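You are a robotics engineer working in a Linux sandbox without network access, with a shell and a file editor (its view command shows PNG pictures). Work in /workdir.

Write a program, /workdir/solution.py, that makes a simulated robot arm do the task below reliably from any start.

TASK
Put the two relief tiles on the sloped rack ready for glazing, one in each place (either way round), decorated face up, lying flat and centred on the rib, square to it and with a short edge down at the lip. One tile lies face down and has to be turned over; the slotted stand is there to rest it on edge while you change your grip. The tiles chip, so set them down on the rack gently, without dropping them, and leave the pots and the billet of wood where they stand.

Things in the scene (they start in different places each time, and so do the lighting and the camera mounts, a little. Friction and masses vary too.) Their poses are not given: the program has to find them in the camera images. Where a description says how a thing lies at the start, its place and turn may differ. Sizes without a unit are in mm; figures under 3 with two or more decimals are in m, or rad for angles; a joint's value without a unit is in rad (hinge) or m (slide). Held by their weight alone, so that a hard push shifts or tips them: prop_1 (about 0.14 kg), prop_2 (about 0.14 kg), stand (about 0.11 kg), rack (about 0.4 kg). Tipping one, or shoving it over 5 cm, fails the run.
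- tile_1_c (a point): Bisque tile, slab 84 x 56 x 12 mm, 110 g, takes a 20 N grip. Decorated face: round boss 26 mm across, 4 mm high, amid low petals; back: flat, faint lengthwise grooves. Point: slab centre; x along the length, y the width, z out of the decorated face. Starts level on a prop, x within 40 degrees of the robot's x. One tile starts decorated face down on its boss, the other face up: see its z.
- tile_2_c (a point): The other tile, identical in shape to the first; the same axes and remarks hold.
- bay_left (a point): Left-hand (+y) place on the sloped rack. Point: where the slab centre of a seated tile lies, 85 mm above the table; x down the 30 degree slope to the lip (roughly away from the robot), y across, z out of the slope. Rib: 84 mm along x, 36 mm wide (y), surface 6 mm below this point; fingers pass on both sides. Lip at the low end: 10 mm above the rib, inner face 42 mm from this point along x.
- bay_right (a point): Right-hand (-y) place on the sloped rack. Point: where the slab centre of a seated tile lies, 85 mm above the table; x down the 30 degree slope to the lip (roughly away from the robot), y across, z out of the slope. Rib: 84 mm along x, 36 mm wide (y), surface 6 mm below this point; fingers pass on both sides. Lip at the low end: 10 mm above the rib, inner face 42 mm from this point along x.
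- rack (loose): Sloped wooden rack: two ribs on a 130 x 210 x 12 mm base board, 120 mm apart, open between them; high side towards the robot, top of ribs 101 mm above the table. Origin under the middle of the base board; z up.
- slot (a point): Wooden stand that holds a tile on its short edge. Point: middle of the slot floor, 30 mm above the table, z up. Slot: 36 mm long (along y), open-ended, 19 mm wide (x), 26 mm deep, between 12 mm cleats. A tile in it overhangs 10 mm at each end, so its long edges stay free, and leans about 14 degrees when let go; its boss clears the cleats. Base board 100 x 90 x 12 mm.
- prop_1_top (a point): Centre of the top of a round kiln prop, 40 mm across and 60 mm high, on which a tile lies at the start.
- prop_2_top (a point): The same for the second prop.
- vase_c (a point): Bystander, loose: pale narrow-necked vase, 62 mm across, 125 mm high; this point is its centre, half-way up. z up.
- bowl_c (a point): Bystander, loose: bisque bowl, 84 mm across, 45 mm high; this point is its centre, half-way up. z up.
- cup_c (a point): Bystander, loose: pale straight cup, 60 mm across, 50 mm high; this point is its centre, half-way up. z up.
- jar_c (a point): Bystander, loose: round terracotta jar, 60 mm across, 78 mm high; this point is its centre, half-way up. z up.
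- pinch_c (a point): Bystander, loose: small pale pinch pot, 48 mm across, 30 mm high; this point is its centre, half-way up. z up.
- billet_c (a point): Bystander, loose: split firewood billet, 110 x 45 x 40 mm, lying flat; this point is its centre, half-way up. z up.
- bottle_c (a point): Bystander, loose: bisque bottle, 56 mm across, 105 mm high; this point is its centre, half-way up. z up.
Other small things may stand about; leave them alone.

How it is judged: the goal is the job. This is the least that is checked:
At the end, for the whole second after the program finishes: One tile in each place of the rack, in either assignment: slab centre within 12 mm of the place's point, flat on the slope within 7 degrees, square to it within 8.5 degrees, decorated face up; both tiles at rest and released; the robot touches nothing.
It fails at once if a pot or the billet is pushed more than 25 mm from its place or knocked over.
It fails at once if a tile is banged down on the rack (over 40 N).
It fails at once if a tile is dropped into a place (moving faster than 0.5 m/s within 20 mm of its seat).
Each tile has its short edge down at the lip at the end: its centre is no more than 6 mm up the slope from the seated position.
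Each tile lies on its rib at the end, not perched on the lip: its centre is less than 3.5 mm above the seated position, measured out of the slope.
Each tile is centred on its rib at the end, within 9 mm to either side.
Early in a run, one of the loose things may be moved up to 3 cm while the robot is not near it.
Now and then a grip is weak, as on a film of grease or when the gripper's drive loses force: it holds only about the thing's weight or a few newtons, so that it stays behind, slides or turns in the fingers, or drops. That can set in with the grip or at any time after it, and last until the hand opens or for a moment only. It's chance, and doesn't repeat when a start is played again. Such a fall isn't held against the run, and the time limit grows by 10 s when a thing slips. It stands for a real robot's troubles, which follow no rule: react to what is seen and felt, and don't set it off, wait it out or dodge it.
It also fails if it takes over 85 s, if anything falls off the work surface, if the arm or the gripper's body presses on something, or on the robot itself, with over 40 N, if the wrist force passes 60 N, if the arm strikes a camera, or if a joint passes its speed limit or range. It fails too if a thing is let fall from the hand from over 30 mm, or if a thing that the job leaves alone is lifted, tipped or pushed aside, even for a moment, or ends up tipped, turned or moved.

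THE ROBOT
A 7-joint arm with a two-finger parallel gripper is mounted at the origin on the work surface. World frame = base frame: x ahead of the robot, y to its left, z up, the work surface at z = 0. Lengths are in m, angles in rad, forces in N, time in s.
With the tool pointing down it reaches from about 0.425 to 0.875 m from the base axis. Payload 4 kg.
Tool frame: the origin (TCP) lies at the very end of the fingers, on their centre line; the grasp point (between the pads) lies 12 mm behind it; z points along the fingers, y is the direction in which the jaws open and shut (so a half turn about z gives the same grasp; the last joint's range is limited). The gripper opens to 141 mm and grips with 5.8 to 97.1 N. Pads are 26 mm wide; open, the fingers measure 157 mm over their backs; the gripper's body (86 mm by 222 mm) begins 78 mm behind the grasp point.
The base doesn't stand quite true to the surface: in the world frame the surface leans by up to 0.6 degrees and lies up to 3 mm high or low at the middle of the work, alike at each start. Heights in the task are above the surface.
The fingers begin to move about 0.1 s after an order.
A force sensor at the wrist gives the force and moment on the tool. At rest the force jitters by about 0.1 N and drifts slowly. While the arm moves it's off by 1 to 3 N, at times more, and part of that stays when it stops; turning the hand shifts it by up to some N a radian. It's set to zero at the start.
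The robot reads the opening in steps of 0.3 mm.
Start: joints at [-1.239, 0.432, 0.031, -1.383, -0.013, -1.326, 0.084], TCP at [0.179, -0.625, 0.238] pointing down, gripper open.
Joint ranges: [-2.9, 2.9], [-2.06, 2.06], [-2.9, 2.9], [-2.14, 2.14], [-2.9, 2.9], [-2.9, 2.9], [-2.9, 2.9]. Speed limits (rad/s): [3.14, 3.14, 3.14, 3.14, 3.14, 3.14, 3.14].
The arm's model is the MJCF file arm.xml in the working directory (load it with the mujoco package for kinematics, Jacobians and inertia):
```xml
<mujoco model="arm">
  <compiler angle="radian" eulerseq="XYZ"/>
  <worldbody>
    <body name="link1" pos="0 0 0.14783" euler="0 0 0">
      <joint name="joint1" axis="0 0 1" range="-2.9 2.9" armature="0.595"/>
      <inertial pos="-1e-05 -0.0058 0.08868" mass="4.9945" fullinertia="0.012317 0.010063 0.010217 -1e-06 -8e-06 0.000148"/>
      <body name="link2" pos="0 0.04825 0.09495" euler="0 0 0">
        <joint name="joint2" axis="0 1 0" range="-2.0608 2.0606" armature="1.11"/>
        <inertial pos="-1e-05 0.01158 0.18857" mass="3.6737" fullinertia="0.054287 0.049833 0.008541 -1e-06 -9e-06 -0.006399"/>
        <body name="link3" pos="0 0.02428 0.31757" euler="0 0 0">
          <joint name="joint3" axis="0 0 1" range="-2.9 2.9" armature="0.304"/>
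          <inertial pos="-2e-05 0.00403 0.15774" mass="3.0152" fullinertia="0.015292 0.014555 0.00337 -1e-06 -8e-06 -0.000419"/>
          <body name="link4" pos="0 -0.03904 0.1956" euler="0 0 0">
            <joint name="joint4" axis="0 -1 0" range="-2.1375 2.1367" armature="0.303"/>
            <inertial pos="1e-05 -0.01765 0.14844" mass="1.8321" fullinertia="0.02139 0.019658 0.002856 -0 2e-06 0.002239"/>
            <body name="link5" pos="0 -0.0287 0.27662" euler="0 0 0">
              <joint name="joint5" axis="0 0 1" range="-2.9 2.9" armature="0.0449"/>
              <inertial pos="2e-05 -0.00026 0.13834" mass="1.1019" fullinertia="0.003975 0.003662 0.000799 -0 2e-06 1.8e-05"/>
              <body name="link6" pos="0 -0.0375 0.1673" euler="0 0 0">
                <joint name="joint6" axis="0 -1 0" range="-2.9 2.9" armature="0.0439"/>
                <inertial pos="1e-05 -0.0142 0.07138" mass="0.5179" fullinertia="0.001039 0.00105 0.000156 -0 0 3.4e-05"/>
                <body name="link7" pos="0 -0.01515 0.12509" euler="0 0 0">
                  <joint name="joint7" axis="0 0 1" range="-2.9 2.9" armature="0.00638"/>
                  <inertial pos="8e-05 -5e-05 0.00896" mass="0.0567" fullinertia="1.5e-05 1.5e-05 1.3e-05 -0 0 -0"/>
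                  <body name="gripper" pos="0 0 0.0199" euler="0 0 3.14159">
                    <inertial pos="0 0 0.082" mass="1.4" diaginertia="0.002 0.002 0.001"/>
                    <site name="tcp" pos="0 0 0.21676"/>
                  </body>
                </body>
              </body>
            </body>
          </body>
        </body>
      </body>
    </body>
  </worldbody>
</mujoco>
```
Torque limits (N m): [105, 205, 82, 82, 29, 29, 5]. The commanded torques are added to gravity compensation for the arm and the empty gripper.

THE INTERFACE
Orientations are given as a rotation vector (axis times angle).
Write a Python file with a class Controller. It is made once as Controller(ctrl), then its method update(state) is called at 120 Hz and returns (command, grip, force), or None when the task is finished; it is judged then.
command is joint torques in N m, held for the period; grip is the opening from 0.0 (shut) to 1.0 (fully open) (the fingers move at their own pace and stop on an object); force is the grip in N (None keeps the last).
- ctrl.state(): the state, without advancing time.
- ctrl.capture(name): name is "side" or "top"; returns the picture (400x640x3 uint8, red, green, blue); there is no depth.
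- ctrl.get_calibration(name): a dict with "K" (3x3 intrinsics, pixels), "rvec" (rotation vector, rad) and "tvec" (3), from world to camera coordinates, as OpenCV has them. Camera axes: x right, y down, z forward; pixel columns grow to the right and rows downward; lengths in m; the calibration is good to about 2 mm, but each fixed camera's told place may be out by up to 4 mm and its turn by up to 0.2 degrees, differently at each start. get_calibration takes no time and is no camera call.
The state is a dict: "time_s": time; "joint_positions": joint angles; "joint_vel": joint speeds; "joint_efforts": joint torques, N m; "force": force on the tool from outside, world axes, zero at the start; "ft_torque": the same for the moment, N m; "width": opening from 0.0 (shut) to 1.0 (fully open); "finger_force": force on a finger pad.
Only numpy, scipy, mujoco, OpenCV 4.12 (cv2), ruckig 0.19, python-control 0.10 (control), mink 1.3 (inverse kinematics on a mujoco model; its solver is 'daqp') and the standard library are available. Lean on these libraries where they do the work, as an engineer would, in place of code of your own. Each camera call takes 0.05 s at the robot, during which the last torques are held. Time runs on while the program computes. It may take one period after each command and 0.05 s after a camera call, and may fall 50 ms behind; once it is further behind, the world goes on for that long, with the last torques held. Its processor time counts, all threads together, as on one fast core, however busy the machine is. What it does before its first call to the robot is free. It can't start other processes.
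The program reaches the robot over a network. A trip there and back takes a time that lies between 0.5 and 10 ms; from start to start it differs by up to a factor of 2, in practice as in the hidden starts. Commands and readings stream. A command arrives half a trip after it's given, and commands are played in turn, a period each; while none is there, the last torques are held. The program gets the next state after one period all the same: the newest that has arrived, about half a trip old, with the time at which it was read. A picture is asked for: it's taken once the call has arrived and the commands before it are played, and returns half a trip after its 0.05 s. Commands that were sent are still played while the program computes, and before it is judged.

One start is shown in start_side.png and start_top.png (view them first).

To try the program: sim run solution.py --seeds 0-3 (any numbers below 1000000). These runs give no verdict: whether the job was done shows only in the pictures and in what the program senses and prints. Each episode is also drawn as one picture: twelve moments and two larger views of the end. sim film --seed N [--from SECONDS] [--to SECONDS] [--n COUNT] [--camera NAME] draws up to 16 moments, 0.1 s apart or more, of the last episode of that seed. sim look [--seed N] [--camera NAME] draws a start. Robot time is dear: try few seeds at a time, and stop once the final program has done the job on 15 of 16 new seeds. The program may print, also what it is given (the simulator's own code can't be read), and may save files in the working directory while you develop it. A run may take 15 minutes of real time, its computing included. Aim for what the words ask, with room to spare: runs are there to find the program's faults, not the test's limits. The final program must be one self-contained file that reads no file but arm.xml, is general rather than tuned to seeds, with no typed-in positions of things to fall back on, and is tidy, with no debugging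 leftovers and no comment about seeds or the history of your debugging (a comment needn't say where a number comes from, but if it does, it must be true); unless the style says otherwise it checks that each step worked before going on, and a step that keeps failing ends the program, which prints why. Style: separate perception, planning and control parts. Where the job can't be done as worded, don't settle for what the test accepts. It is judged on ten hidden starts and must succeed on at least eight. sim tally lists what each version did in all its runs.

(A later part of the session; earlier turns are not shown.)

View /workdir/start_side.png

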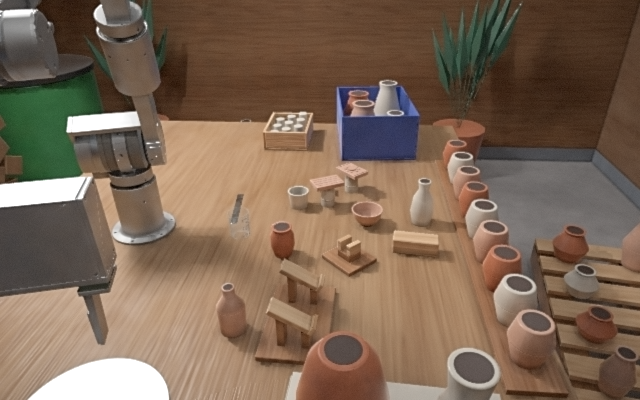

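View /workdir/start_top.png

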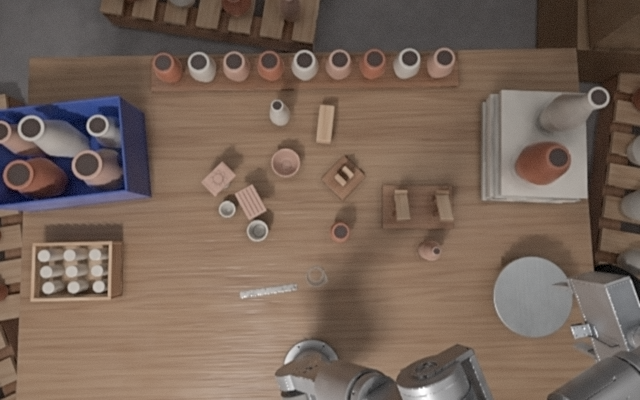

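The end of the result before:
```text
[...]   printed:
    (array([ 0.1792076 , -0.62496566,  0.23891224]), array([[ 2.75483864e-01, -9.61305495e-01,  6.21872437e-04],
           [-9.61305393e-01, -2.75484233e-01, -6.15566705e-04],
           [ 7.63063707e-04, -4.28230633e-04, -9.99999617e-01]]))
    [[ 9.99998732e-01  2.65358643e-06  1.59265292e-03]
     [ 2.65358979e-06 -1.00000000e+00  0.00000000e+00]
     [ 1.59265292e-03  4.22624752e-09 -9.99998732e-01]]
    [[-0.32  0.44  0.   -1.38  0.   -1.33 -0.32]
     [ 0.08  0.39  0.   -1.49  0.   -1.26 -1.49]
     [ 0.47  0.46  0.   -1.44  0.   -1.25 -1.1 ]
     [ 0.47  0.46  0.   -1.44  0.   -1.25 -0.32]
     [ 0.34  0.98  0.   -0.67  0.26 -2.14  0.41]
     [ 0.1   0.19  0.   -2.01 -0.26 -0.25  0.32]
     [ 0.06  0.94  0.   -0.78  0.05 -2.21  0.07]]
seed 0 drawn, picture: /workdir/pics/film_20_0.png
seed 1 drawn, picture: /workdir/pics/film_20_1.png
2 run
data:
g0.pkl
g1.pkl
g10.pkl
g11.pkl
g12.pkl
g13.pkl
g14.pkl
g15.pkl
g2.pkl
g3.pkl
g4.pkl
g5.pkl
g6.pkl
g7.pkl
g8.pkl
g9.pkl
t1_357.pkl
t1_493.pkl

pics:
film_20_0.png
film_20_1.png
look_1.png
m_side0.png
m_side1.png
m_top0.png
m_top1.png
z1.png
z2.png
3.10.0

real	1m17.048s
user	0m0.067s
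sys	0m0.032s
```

```bash
cd /workdir; cat > dev/p1.py <<'E'
import pickle,numpy as np,sys,cv2
import matplotlib; matplotlib.use('Agg'); import matplotlib.pyplot as P
L,pics=pickle.load(open(sys.argv[1],'rb'))
t=L[:,0];qr,vr,q,v,tau,ff=[L[:,1+7*i:8+7*i] for i in range(6)]
f,a=P.subplots(8,3,figsize=(20,16))
for j in range(7):
    a[j,0].plot(t,1e3*(qr-q)[:,j]);a[j,0].grid();a[j,1].plot(t,(tau-ff)[:,j]);a[j,1].plot(t,vr[:,j]);a[j,2].plot(v[:,j],(tau-ff)[:,j],'.',ms=2)
a[7,0].plot(t,L[:,43:46]);a[7,1].plot(t,L[:,49]);a[7,2].plot(t[1:],np.diff(t))
P.tight_layout();P.savefig('pics/p.png',dpi=90)
cv2.imwrite('pics/z1.png',np.vstack([np.hstack([p[c][0][:,:,::-1] for p in pp]) for pp in (pics[:3],pics[4:7]) for c in('top','side')]))
E
python dev/p1.py data/t1_357.pkl
```

View /workdir/pics/p.png

View /workdir/pics/z1.png

View /workdir/pics/film_20_0.png

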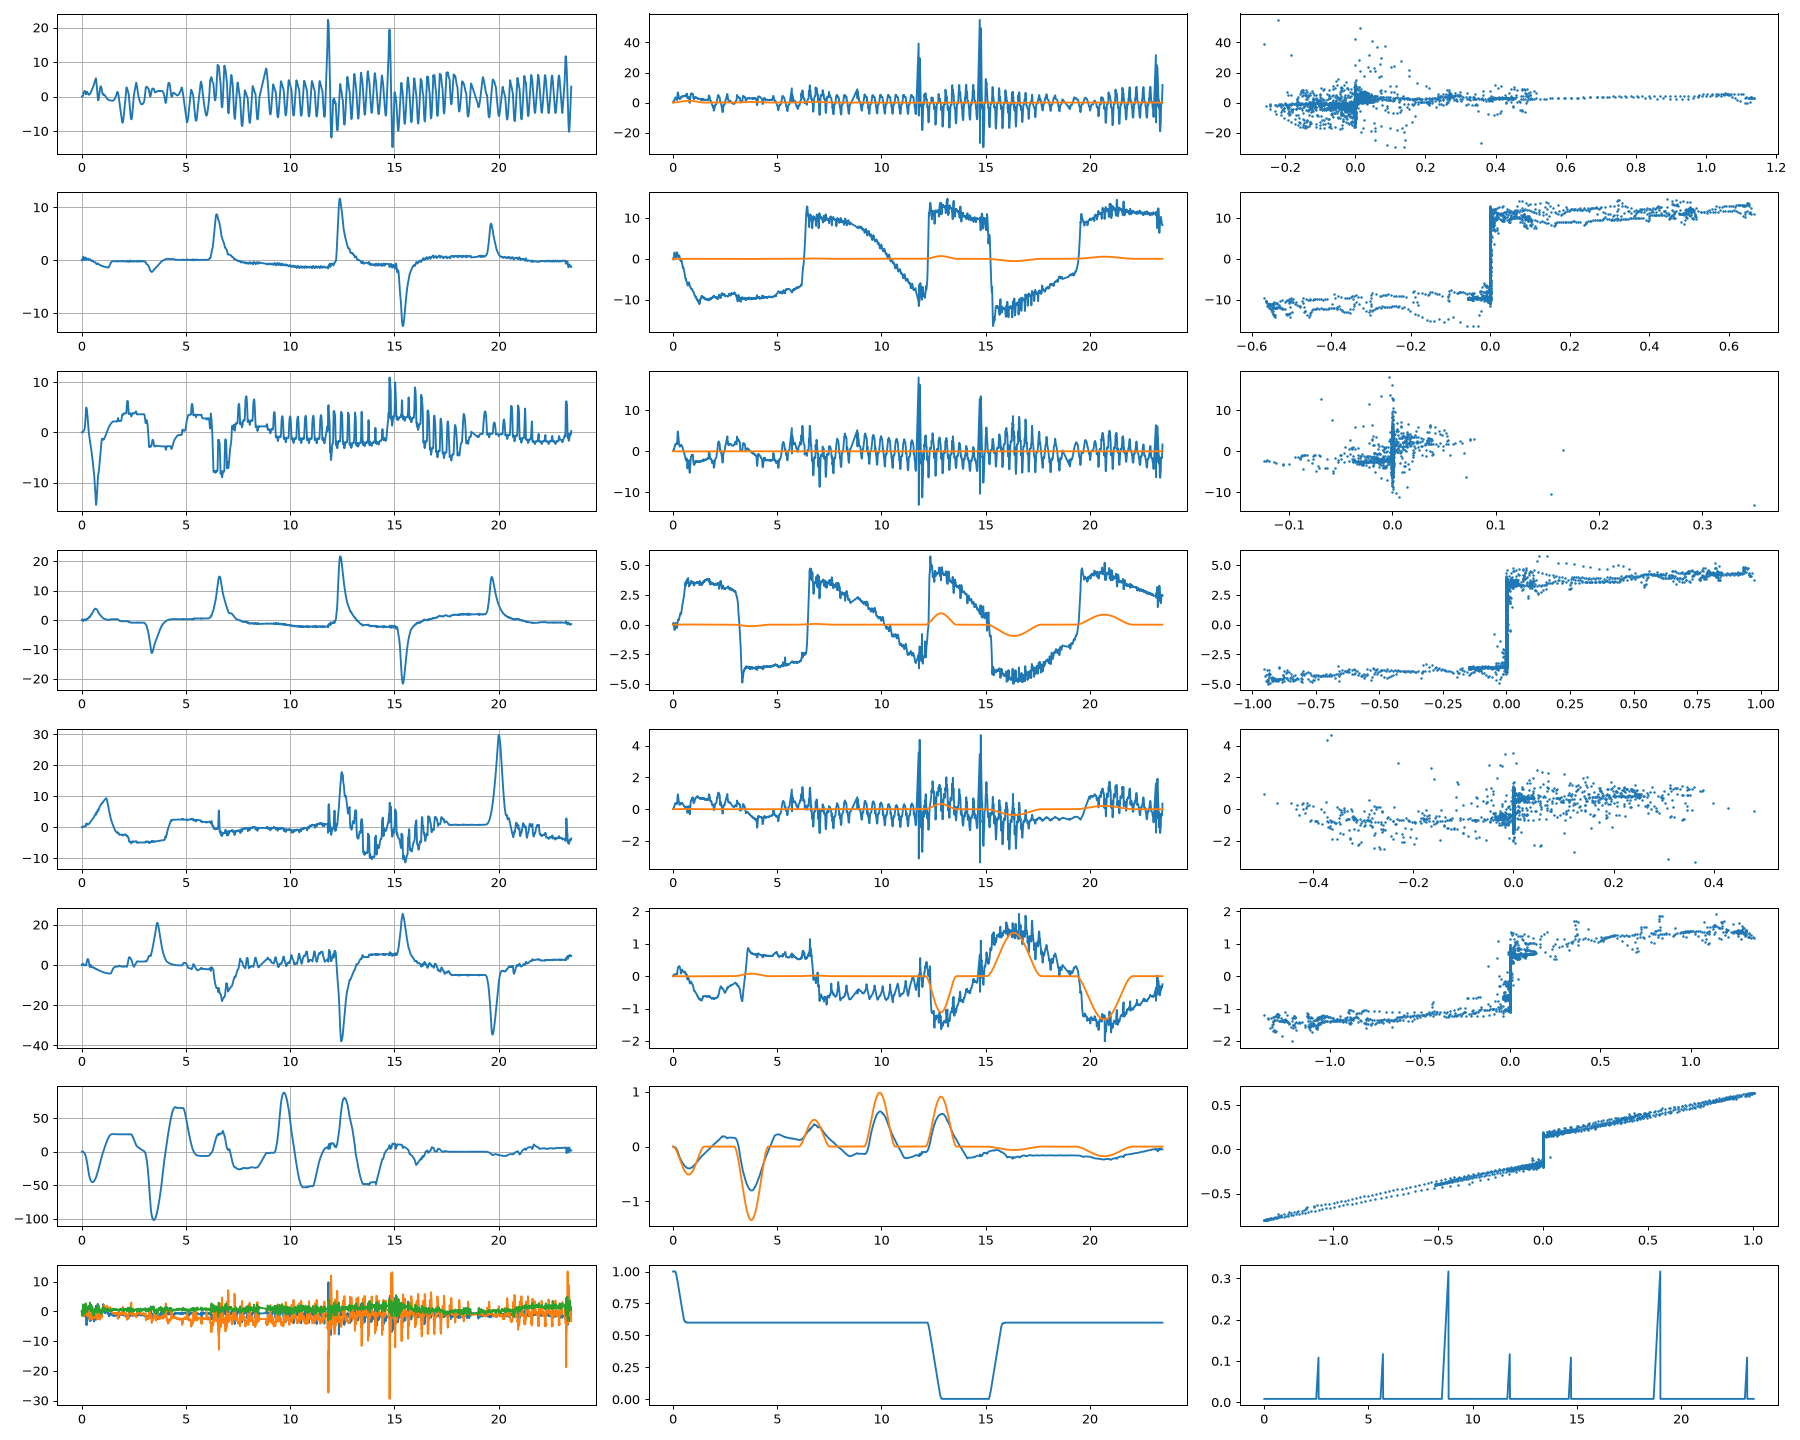

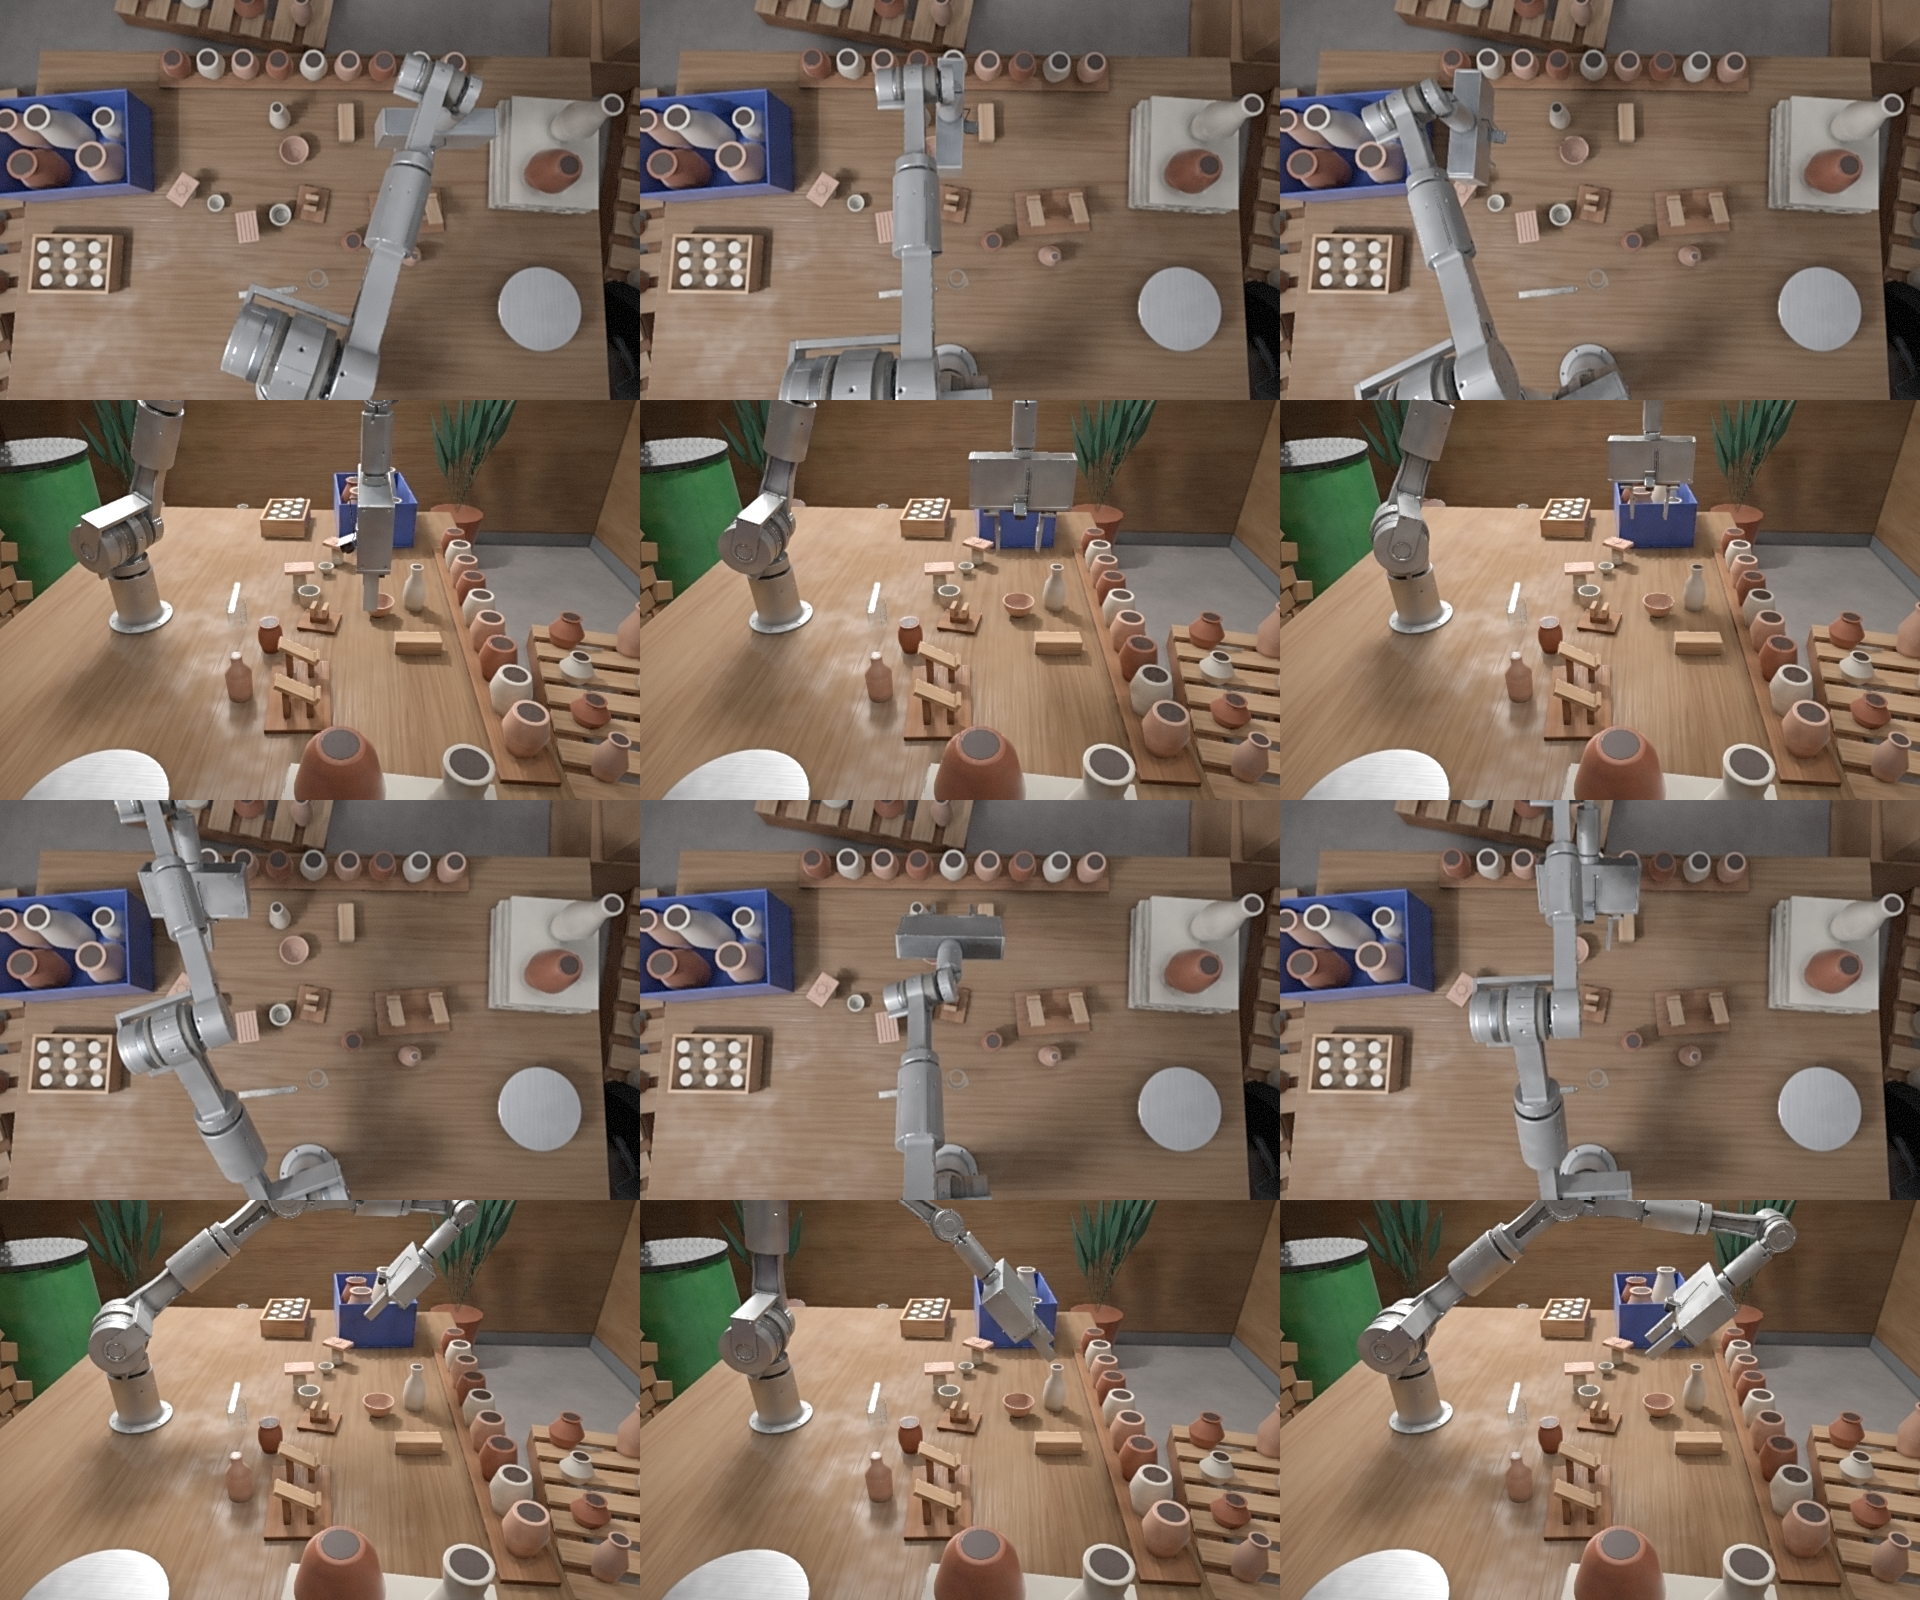

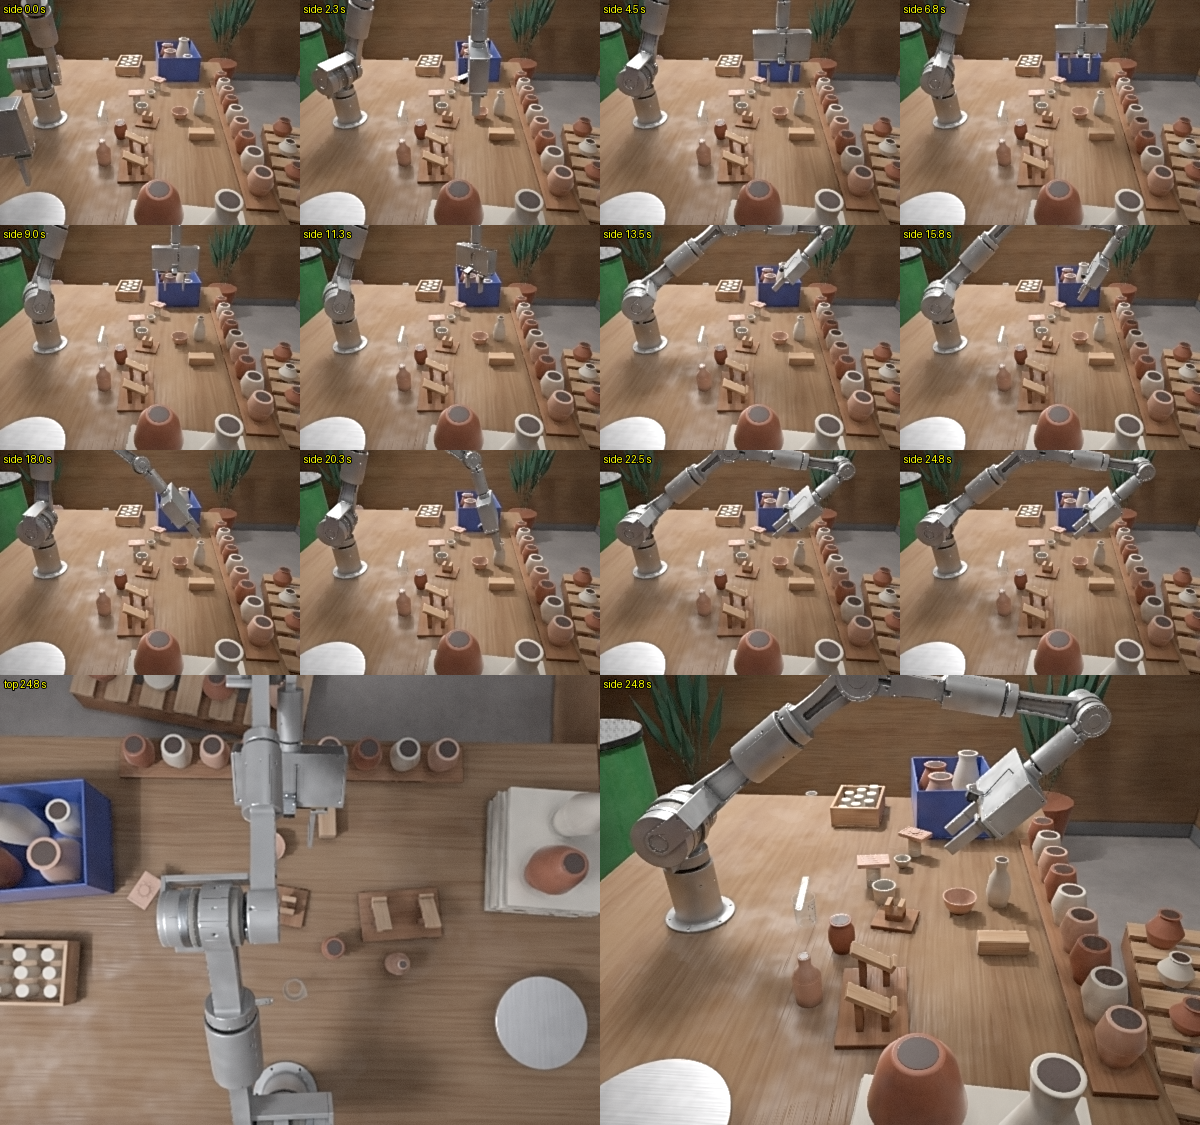

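```bash
cd /workdir; cat > dev/p2.py <<'E'
import pickle,numpy as np,sys,cv2,mujoco
import matplotlib; matplotlib.use('Agg'); import matplotlib.pyplot as P
m=mujoco.MjModel.from_xml_path('arm.xml'); d=mujoco.MjData(m)
f,a=P.subplots(4,2,figsize=(20,14))
for k,fn in enumerate(('data/t1_357.pkl','data/t1_493.pkl')):
    L,pics=pickle.load(open(fn,'rb'))
    t=L[:,0];qr,vr,q,v,tau,ff=[L[:,1+7*i:8+7*i] for i in range(6)];eff=L[:,51:58]
    s=(t>13.6)&(t<15.2)
    a[0,k].plot(t[s],q[s,0],'.-')
    a[1,k].plot(t[s],v[s,0],'.-');a[1,k].plot(t[s],np.gradient(q[:,0],t)[s],'.-')
    acc=np.gradient(v,t,axis=0);Ma=np.zeros_like(q)
    for i in range(len(t)):
        d.qpos[:]=q[i];mujoco.mj_forward(m,d);mujoco.mj_mulM(m,d,Ma[i],acc[i].copy())
    a[2,k].plot(t[s],tau[s,0],'.-');a[2,k].plot(t[s],eff[s,0],'.-');a[2,k].plot(t[s],Ma[s,0]);a[2,k].grid()
    a[3,k].plot(t[s],L[s,43:46])
    M=np.zeros((7,7))
    for i in range(7): mujoco.mj_mulM(m,d,M[i],np.eye(7)[i])
    print(M.round(3)); print(q[:5], L[:5,43:46])
P.tight_layout();P.savefig('pics/p.png',dpi=90)
z=lambda im,x0,y0:cv2.resize(im[y0:y0+150,x0:x0+150,::-1],None,fx=4,fy=4,interpolation=cv2.INTER_CUBIC)
cv2.imwrite('pics/z1.png',np.vstack([np.hstack([z(pics[0]['side'][0],310,65),z(pics[1]['side'][0],315,20),z(pics[6]['side'][0],360,20)]),np.hstack([z(pics[0]['top'][0],350,50),z(pics[2]['top'][0],100,50),z(pics[5]['top'][0],230,70)])]))
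E
python dev/p2.py
```

View /workdir/pics/p.png

View /workdir/pics/z1.png

```text
[[ 3.622e+00 -9.400e-02  8.820e-01  1.500e-02  2.070e-01  1.800e-02
  -1.000e-03]
 [-9.400e-02  4.617e+00  2.650e-01 -9.350e-01  6.200e-02  2.000e-01
   0.000e+00]
 [ 8.820e-01  2.650e-01  7.010e-01 -6.500e-02  1.110e-01  4.400e-02
  -1.000e-03]
 [ 1.500e-02 -9.350e-01 -6.500e-02  8.340e-01 -3.000e-02 -1.600e-02
  -0.000e+00]
 [ 2.070e-01  6.200e-02  1.110e-01 -3.000e-02  1.020e-01  1.100e-02
  -1.000e-03]
 [ 1.800e-02  2.000e-01  4.400e-02 -1.600e-02  1.100e-02  1.230e-01
  -0.000e+00]
 [-1.000e-03  0.000e+00 -1.000e-03 -0.000e+00 -1.000e-03 -0.000e+00
   7.000e-03]]
[[-1.24225811  0.43771407  0.03421211 -1.38835249 -0.00987732 -1.32352146
   0.08549767]
 [-1.24224639  0.43777088  0.03421274 -1.38852046 -0.00984866 -1.32341353
   0.08550946]
 [-1.24223608  0.43775649  0.03420626 -1.38858759 -0.00982479 -1.32351865
   0.0854836 ]
 [-1.2422282   0.43767765  0.03420562 -1.38852489 -0.0098132  -1.32376602
   0.08551296]
 [-1.24220984  0.43755011  0.03419981 -1.38837248 -0.00986477 -1.32402644
   0.08549105]] [[ 0.          0.          0.        ]
 [ 0.05903624 -0.82295239 -1.11848399]
 [ 0.22045189 -0.41594546 -1.59007249]
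 [ 0.2456788   0.12515968 -1.08286512]
 [ 0.3930254   0.13437734 -0.24199518]]
[[ 3.620e+00 -9.400e-02  8.830e-01  1.500e-02  2.080e-01  1.800e-02
  -1.000e-03]
 [-9.400e-02  4.617e+00  2.650e-01 -9.350e-01  6.200e-02  1.990e-01
   0.000e+00]
 [ 8.830e-01  2.650e-01  7.020e-01 -6.500e-02  1.110e-01  4.400e-02
  -1.000e-03]
 [ 1.500e-02 -9.350e-01 -6.500e-02  8.350e-01 -3.000e-02 -1.600e-02
  -0.000e+00]
 [ 2.080e-01  6.200e-02  1.110e-01 -3.000e-02  1.030e-01  1.100e-02
  -1.000e-03]
 [ 1.800e-02  1.990e-01  4.400e-02 -1.600e-02  1.100e-02  1.230e-01
  -0.000e+00]
 [-1.000e-03  0.000e+00 -1.000e-03 -0.000e+00 -1.000e-03 -0.000e+00
   7.000e-03]]
[[-1.24225563  0.43771635  0.03420865 -1.38835496 -0.00987662 -1.3235149
   0.08549276]
 [-1.24225171  0.43776771  0.03420822 -1.3885215  -0.00985061 -1.32341718
   0.0855107 ]
 [-1.24223736  0.43775476  0.0342085  -1.38858544 -0.00982433 -1.32351609
   0.08548939]
 [-1.24222538  0.43767674  0.03420533 -1.38852268 -0.00981089 -1.32376098
   0.08551093]
 [-1.24220809  0.43755344  0.0342007  -1.38837903 -0.00986216 -1.32402335
   0.08549006]] [[ 0.          0.          0.        ]
 [ 0.22054722 -0.8970748  -1.49437424]
 [ 0.09284765 -0.69110449 -1.80442174]
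 [ 0.09595911  0.08725549 -1.42446065]
 [-0.03406609  0.05662637 -0.17246752]]
```

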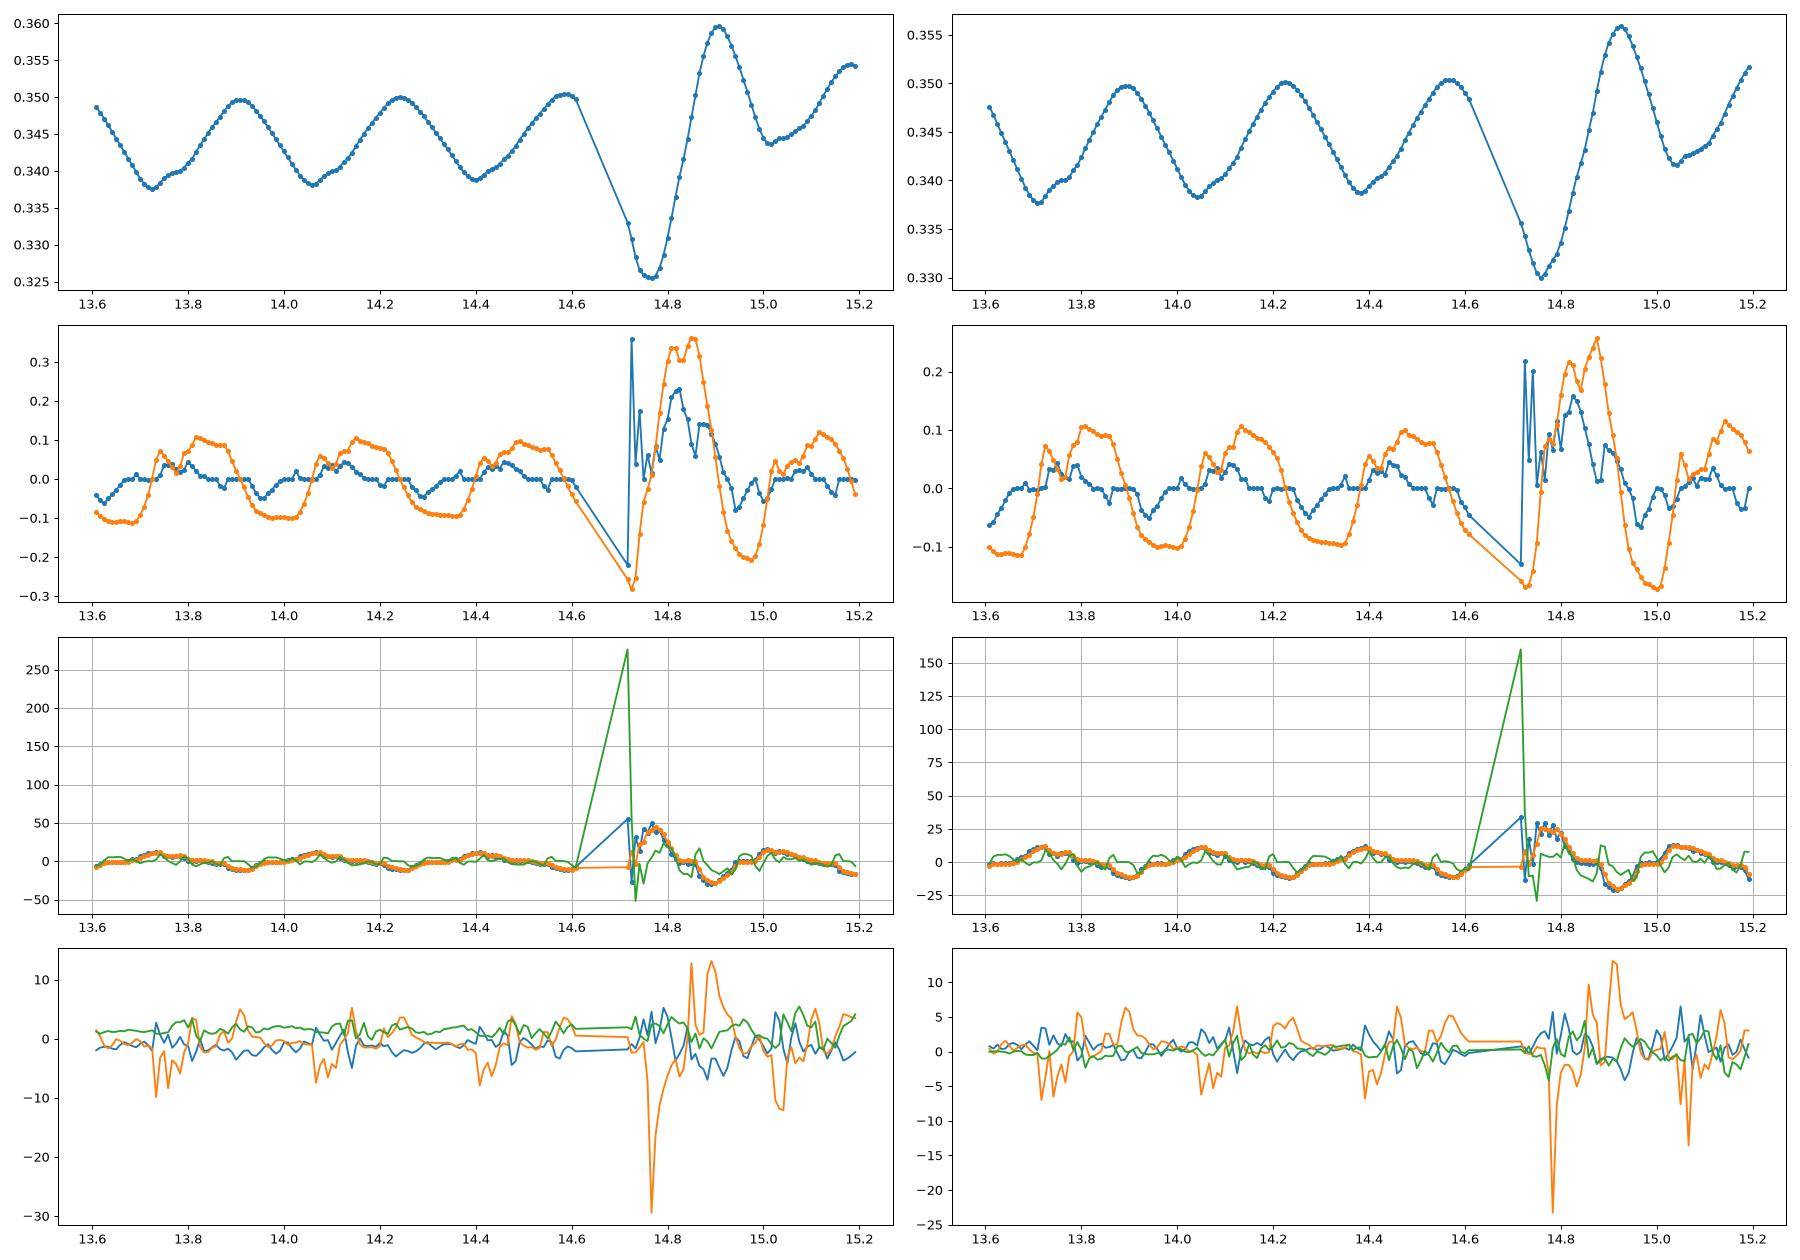

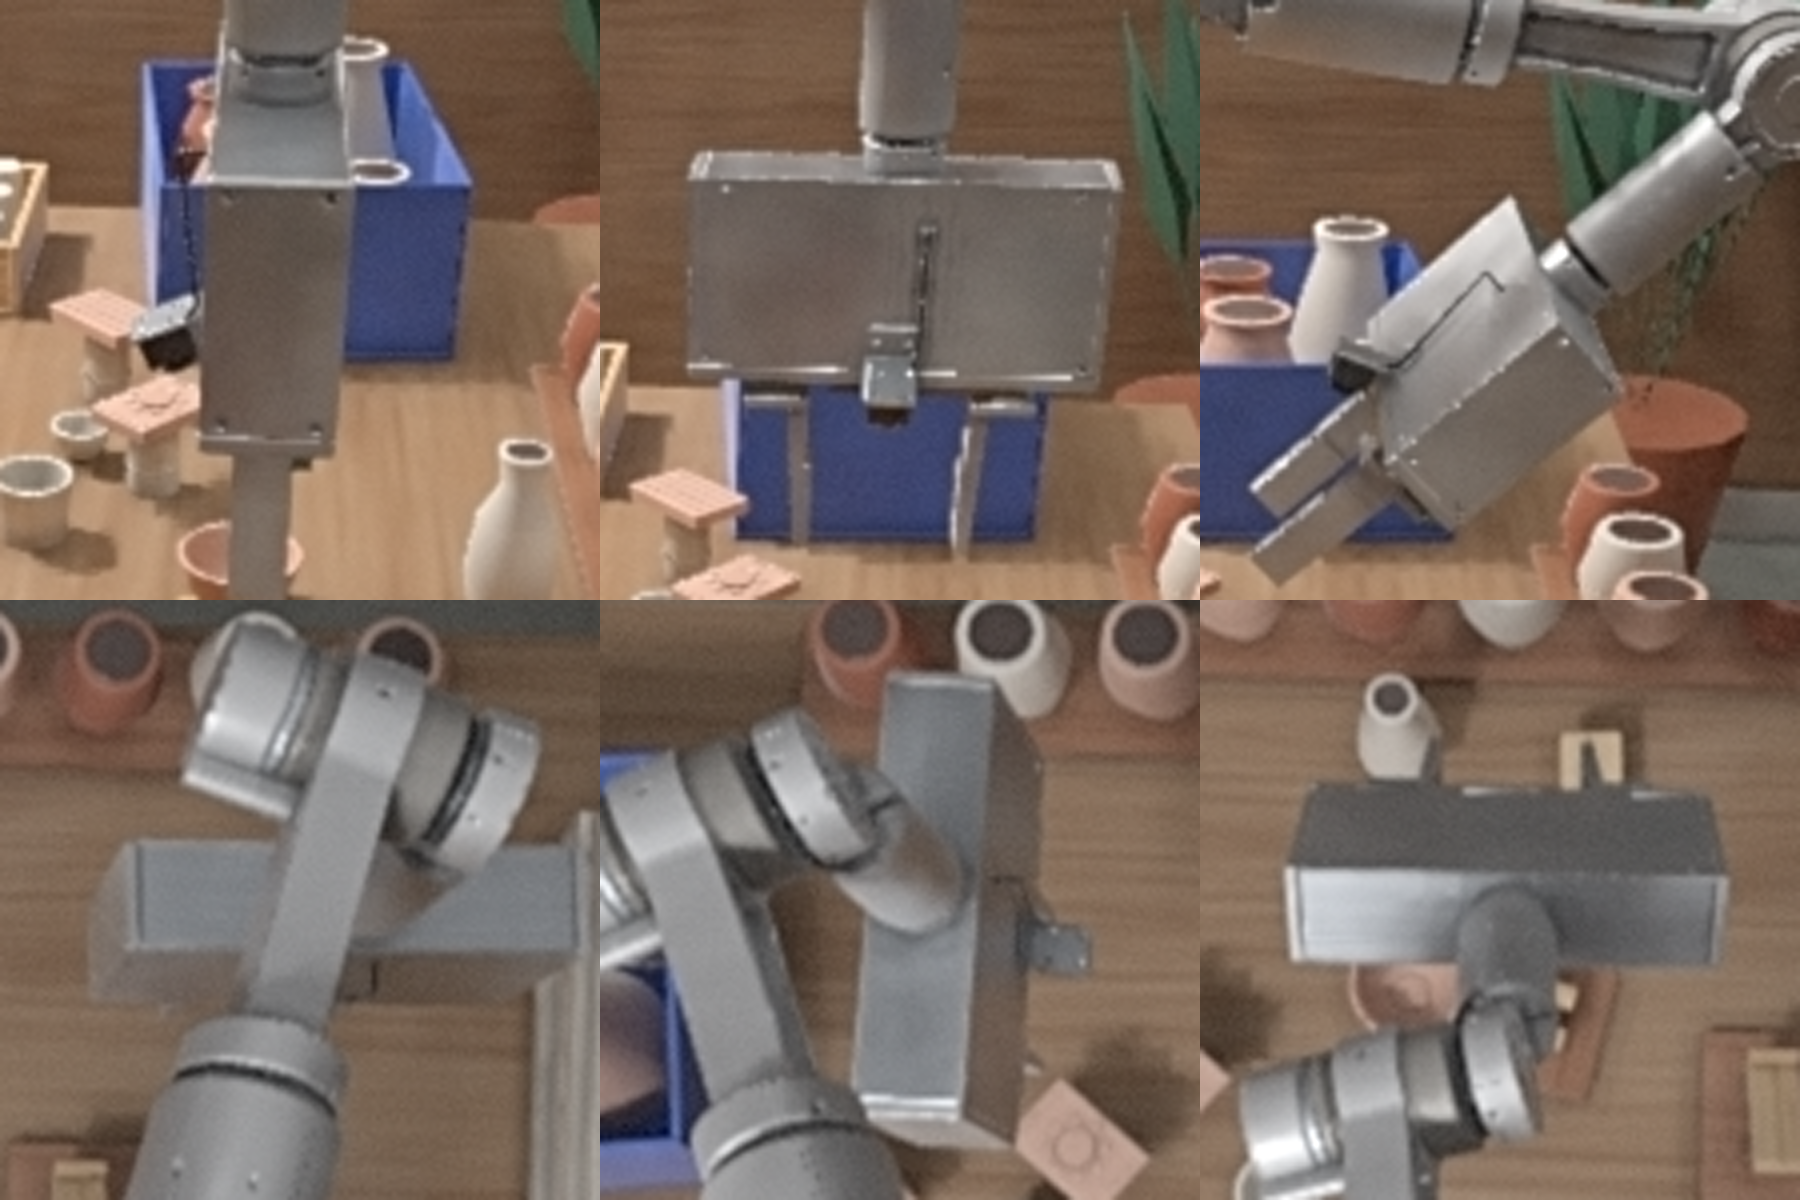

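```bash
cd /workdir; cat > dev/p3.py <<'E'
import pickle,numpy as np,sys,cv2,mujoco
import matplotlib; matplotlib.use('Agg'); import matplotlib.pyplot as P
from scipy.integrate import cumulative_trapezoid as ct
m=mujoco.MjModel.from_xml_path('arm.xml'); m.dof_armature[:]=0; d=mujoco.MjData(m)
f,a=P.subplots(7,3,figsize=(20,16),width_ratios=[3,2,1])
L,pics=pickle.load(open('data/t1_357.pkl','rb'))
t=L[:,0];qr,vr,q,v,tau,ff=[L[:,1+7*i:8+7*i] for i in range(6)];eff=L[:,51:58]
vq=np.gradient(q,t,axis=0);acc=np.gradient(vq,t,axis=0);T=np.zeros_like(q)
for i in range(len(t)):
    d.qpos[:]=q[i];d.qvel[:]=vq[i];d.qacc[:]=acc[i];mujoco.mj_inverse(m,d);T[i]=d.qfrc_inverse
inc=np.diff(q,axis=0)-(v[1:]+v[:-1])/2*np.diff(t)[:,None];inc[np.diff(t)>.02]=0
D=np.vstack([np.zeros(7),np.cumsum(inc,0)])*1e3
for j in range(7):
    a[j,0].plot(t,D[:,j]);a[j,0].grid();a[j,1].plot(t,T[:,j]);a[j,1].plot(t,eff[:,j]);s=(t>9)&(t<11.6);a[j,2].plot(D[s,j],T[s,j],'.-')
P.tight_layout();P.savefig('pics/p.png',dpi=90)
E
python dev/p3.py
```

View /workdir/pics/p.png

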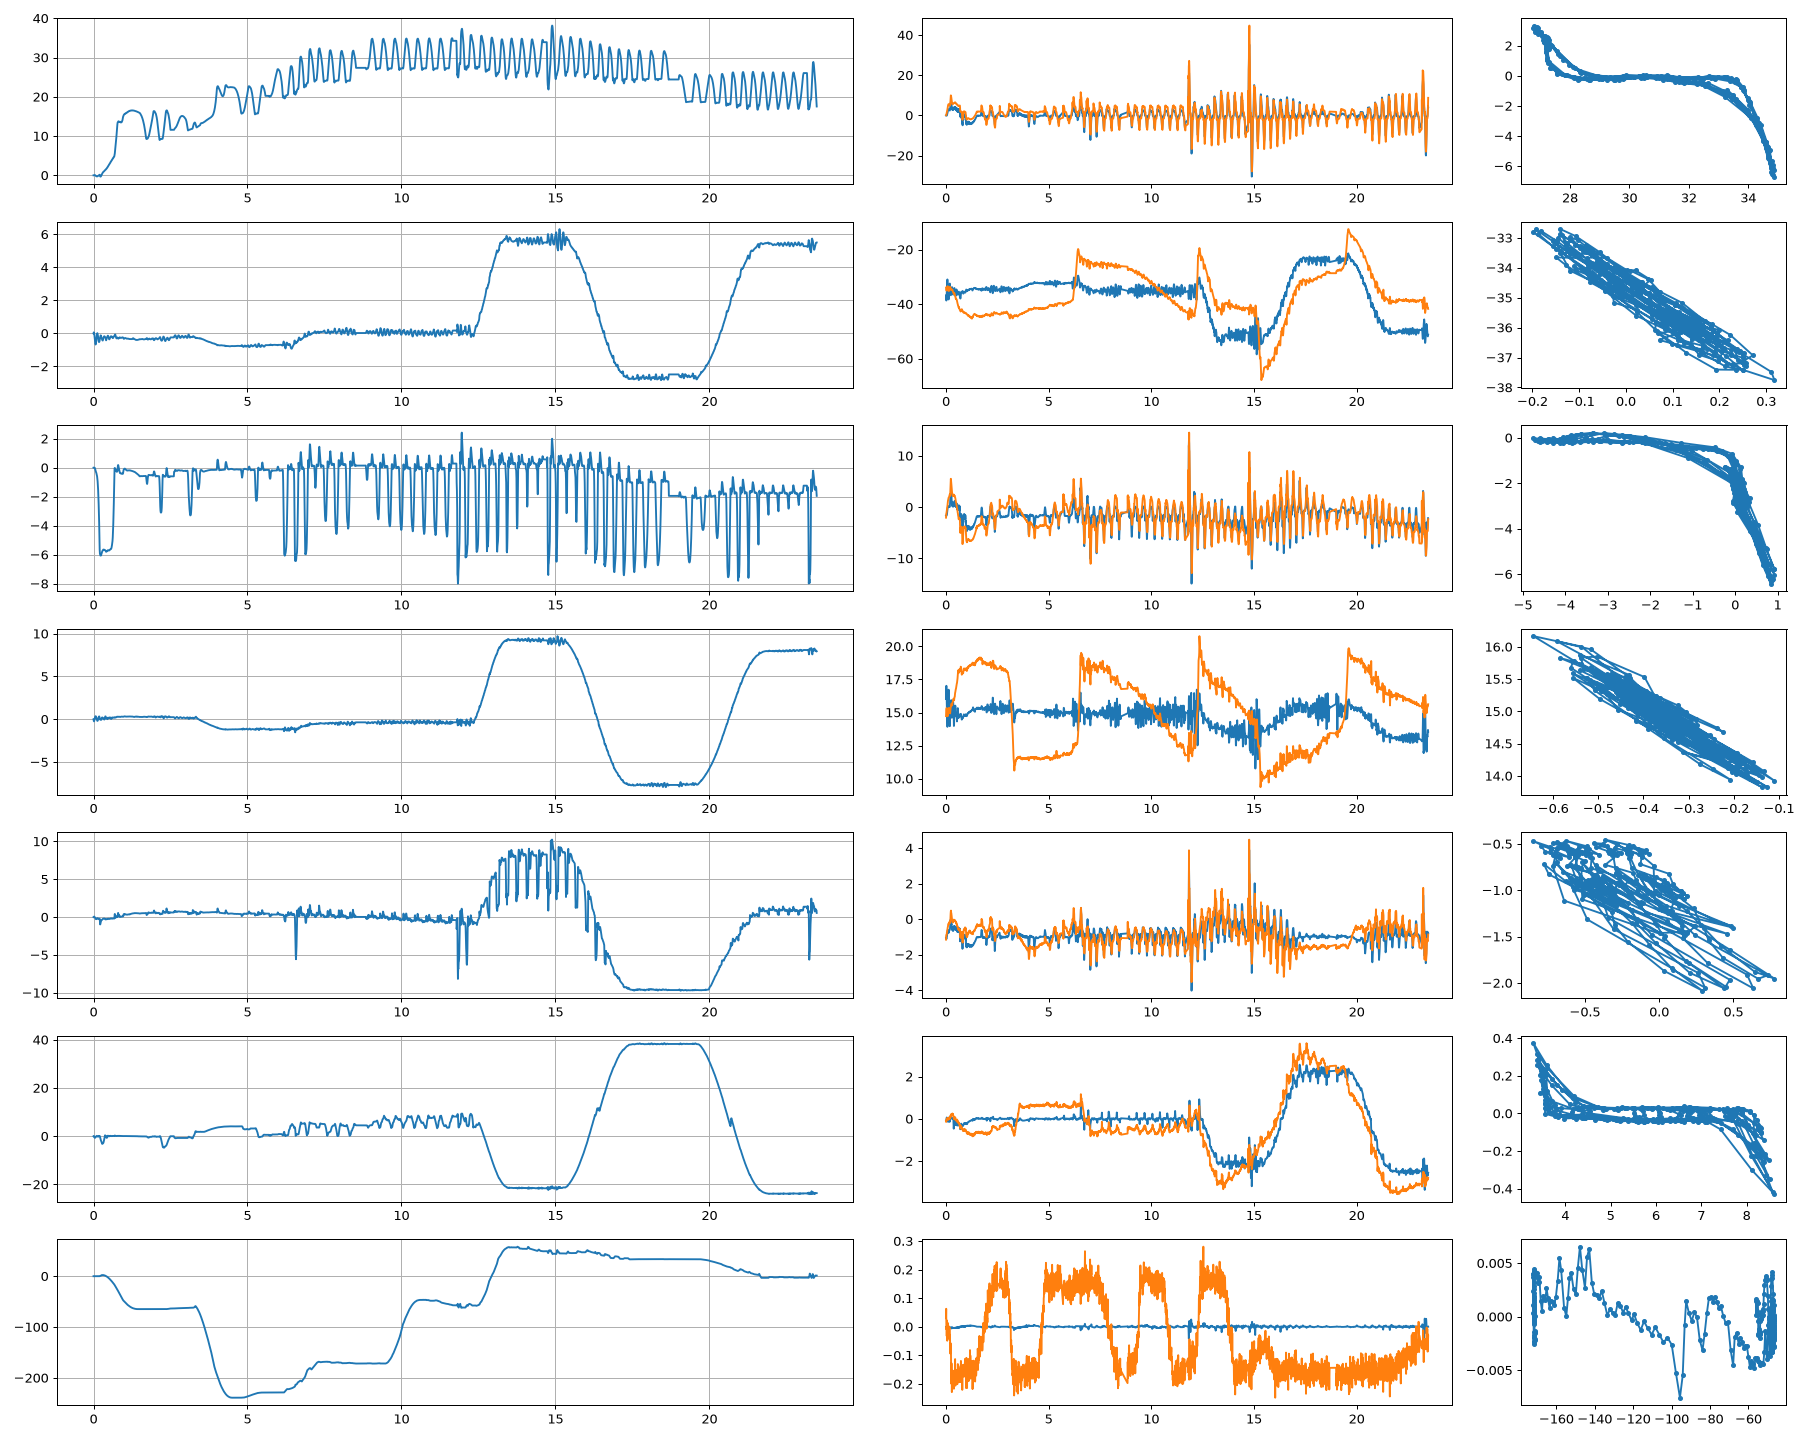

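```bash
cd /workdir; cat > dev/fr.py <<'E'
import pickle,numpy as np,sys,mujoco
from scipy.ndimage import gaussian_filter1d as gf
m=mujoco.MjModel.from_xml_path('arm.xml'); d=mujoco.MjData(m)
for fn in sys.argv[1:]:
    L,pics=pickle.load(open(fn,'rb'))
    t=L[:,0];qr,vr,q,v,tau,ff=[L[:,1+7*i:8+7*i] for i in range(6)]
    vq=np.gradient(q,t,axis=0);acc=np.gradient(vq,t,axis=0);T=np.zeros_like(q);G=T.copy()
    for i in range(len(t)):
        d.qpos[:]=q[i];d.qvel[:]=vq[i];d.qacc[:]=acc[i];mujoco.mj_inverse(m,d);T[i]=d.qfrc_inverse
        d.qvel[:]=0;d.qacc[:]=0;mujoco.mj_inverse(m,d);G[i]=d.qfrc_inverse
    r=gf(tau+G-T,6,axis=0)
    for j in range(7):
        s=gf((abs(v[:,j])>.01)*1.,6)>.9
        A=gf(np.c_[np.sign(v[:,j]),np.sign(v[:,j])*abs(G[:,j])*(j in(1,3,5)),v[:,j],np.ones(len(t))*(j in (1,3,5,6))],6,axis=0)
        if s.sum()>20:
            x=np.linalg.lstsq(A[s],r[s,j],rcond=None)[0];print(j,s.sum(),x.round(3),(A[s]@x-r[s,j]).std().round(3))
E
python dev/fr.py data/t1_*
```

```text
0 875 [1.981 0.    2.045 0.   ] 0.512
1 887 [ 5.453  0.122  2.548 -0.013] 0.068
2 100 [ 2.382  0.    -0.624  0.   ] 0.167
3 920 [ 1.425  0.14   1.081 -0.006] 0.049
4 607 [0.655 0.    0.43  0.   ] 0.045
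5 790 [ 0.645  0.137  0.544 -0.003] 0.021
6 1193 [0.153 0.    0.479 0.   ] 0.01
0 860 [2.035 0.    1.977 0.   ] 0.517
1 885 [ 5.459  0.122  2.538 -0.012] 0.075
2 118 [2.219 0.    1.942 0.   ] 0.225
3 919 [ 1.419  0.14   1.081 -0.006] 0.055
4 587 [0.658 0.    0.416 0.   ] 0.045
5 744 [ 0.645  0.136  0.546 -0.002] 0.021
6 1207 [0.152 0.    0.48  0.   ] 0.009
```

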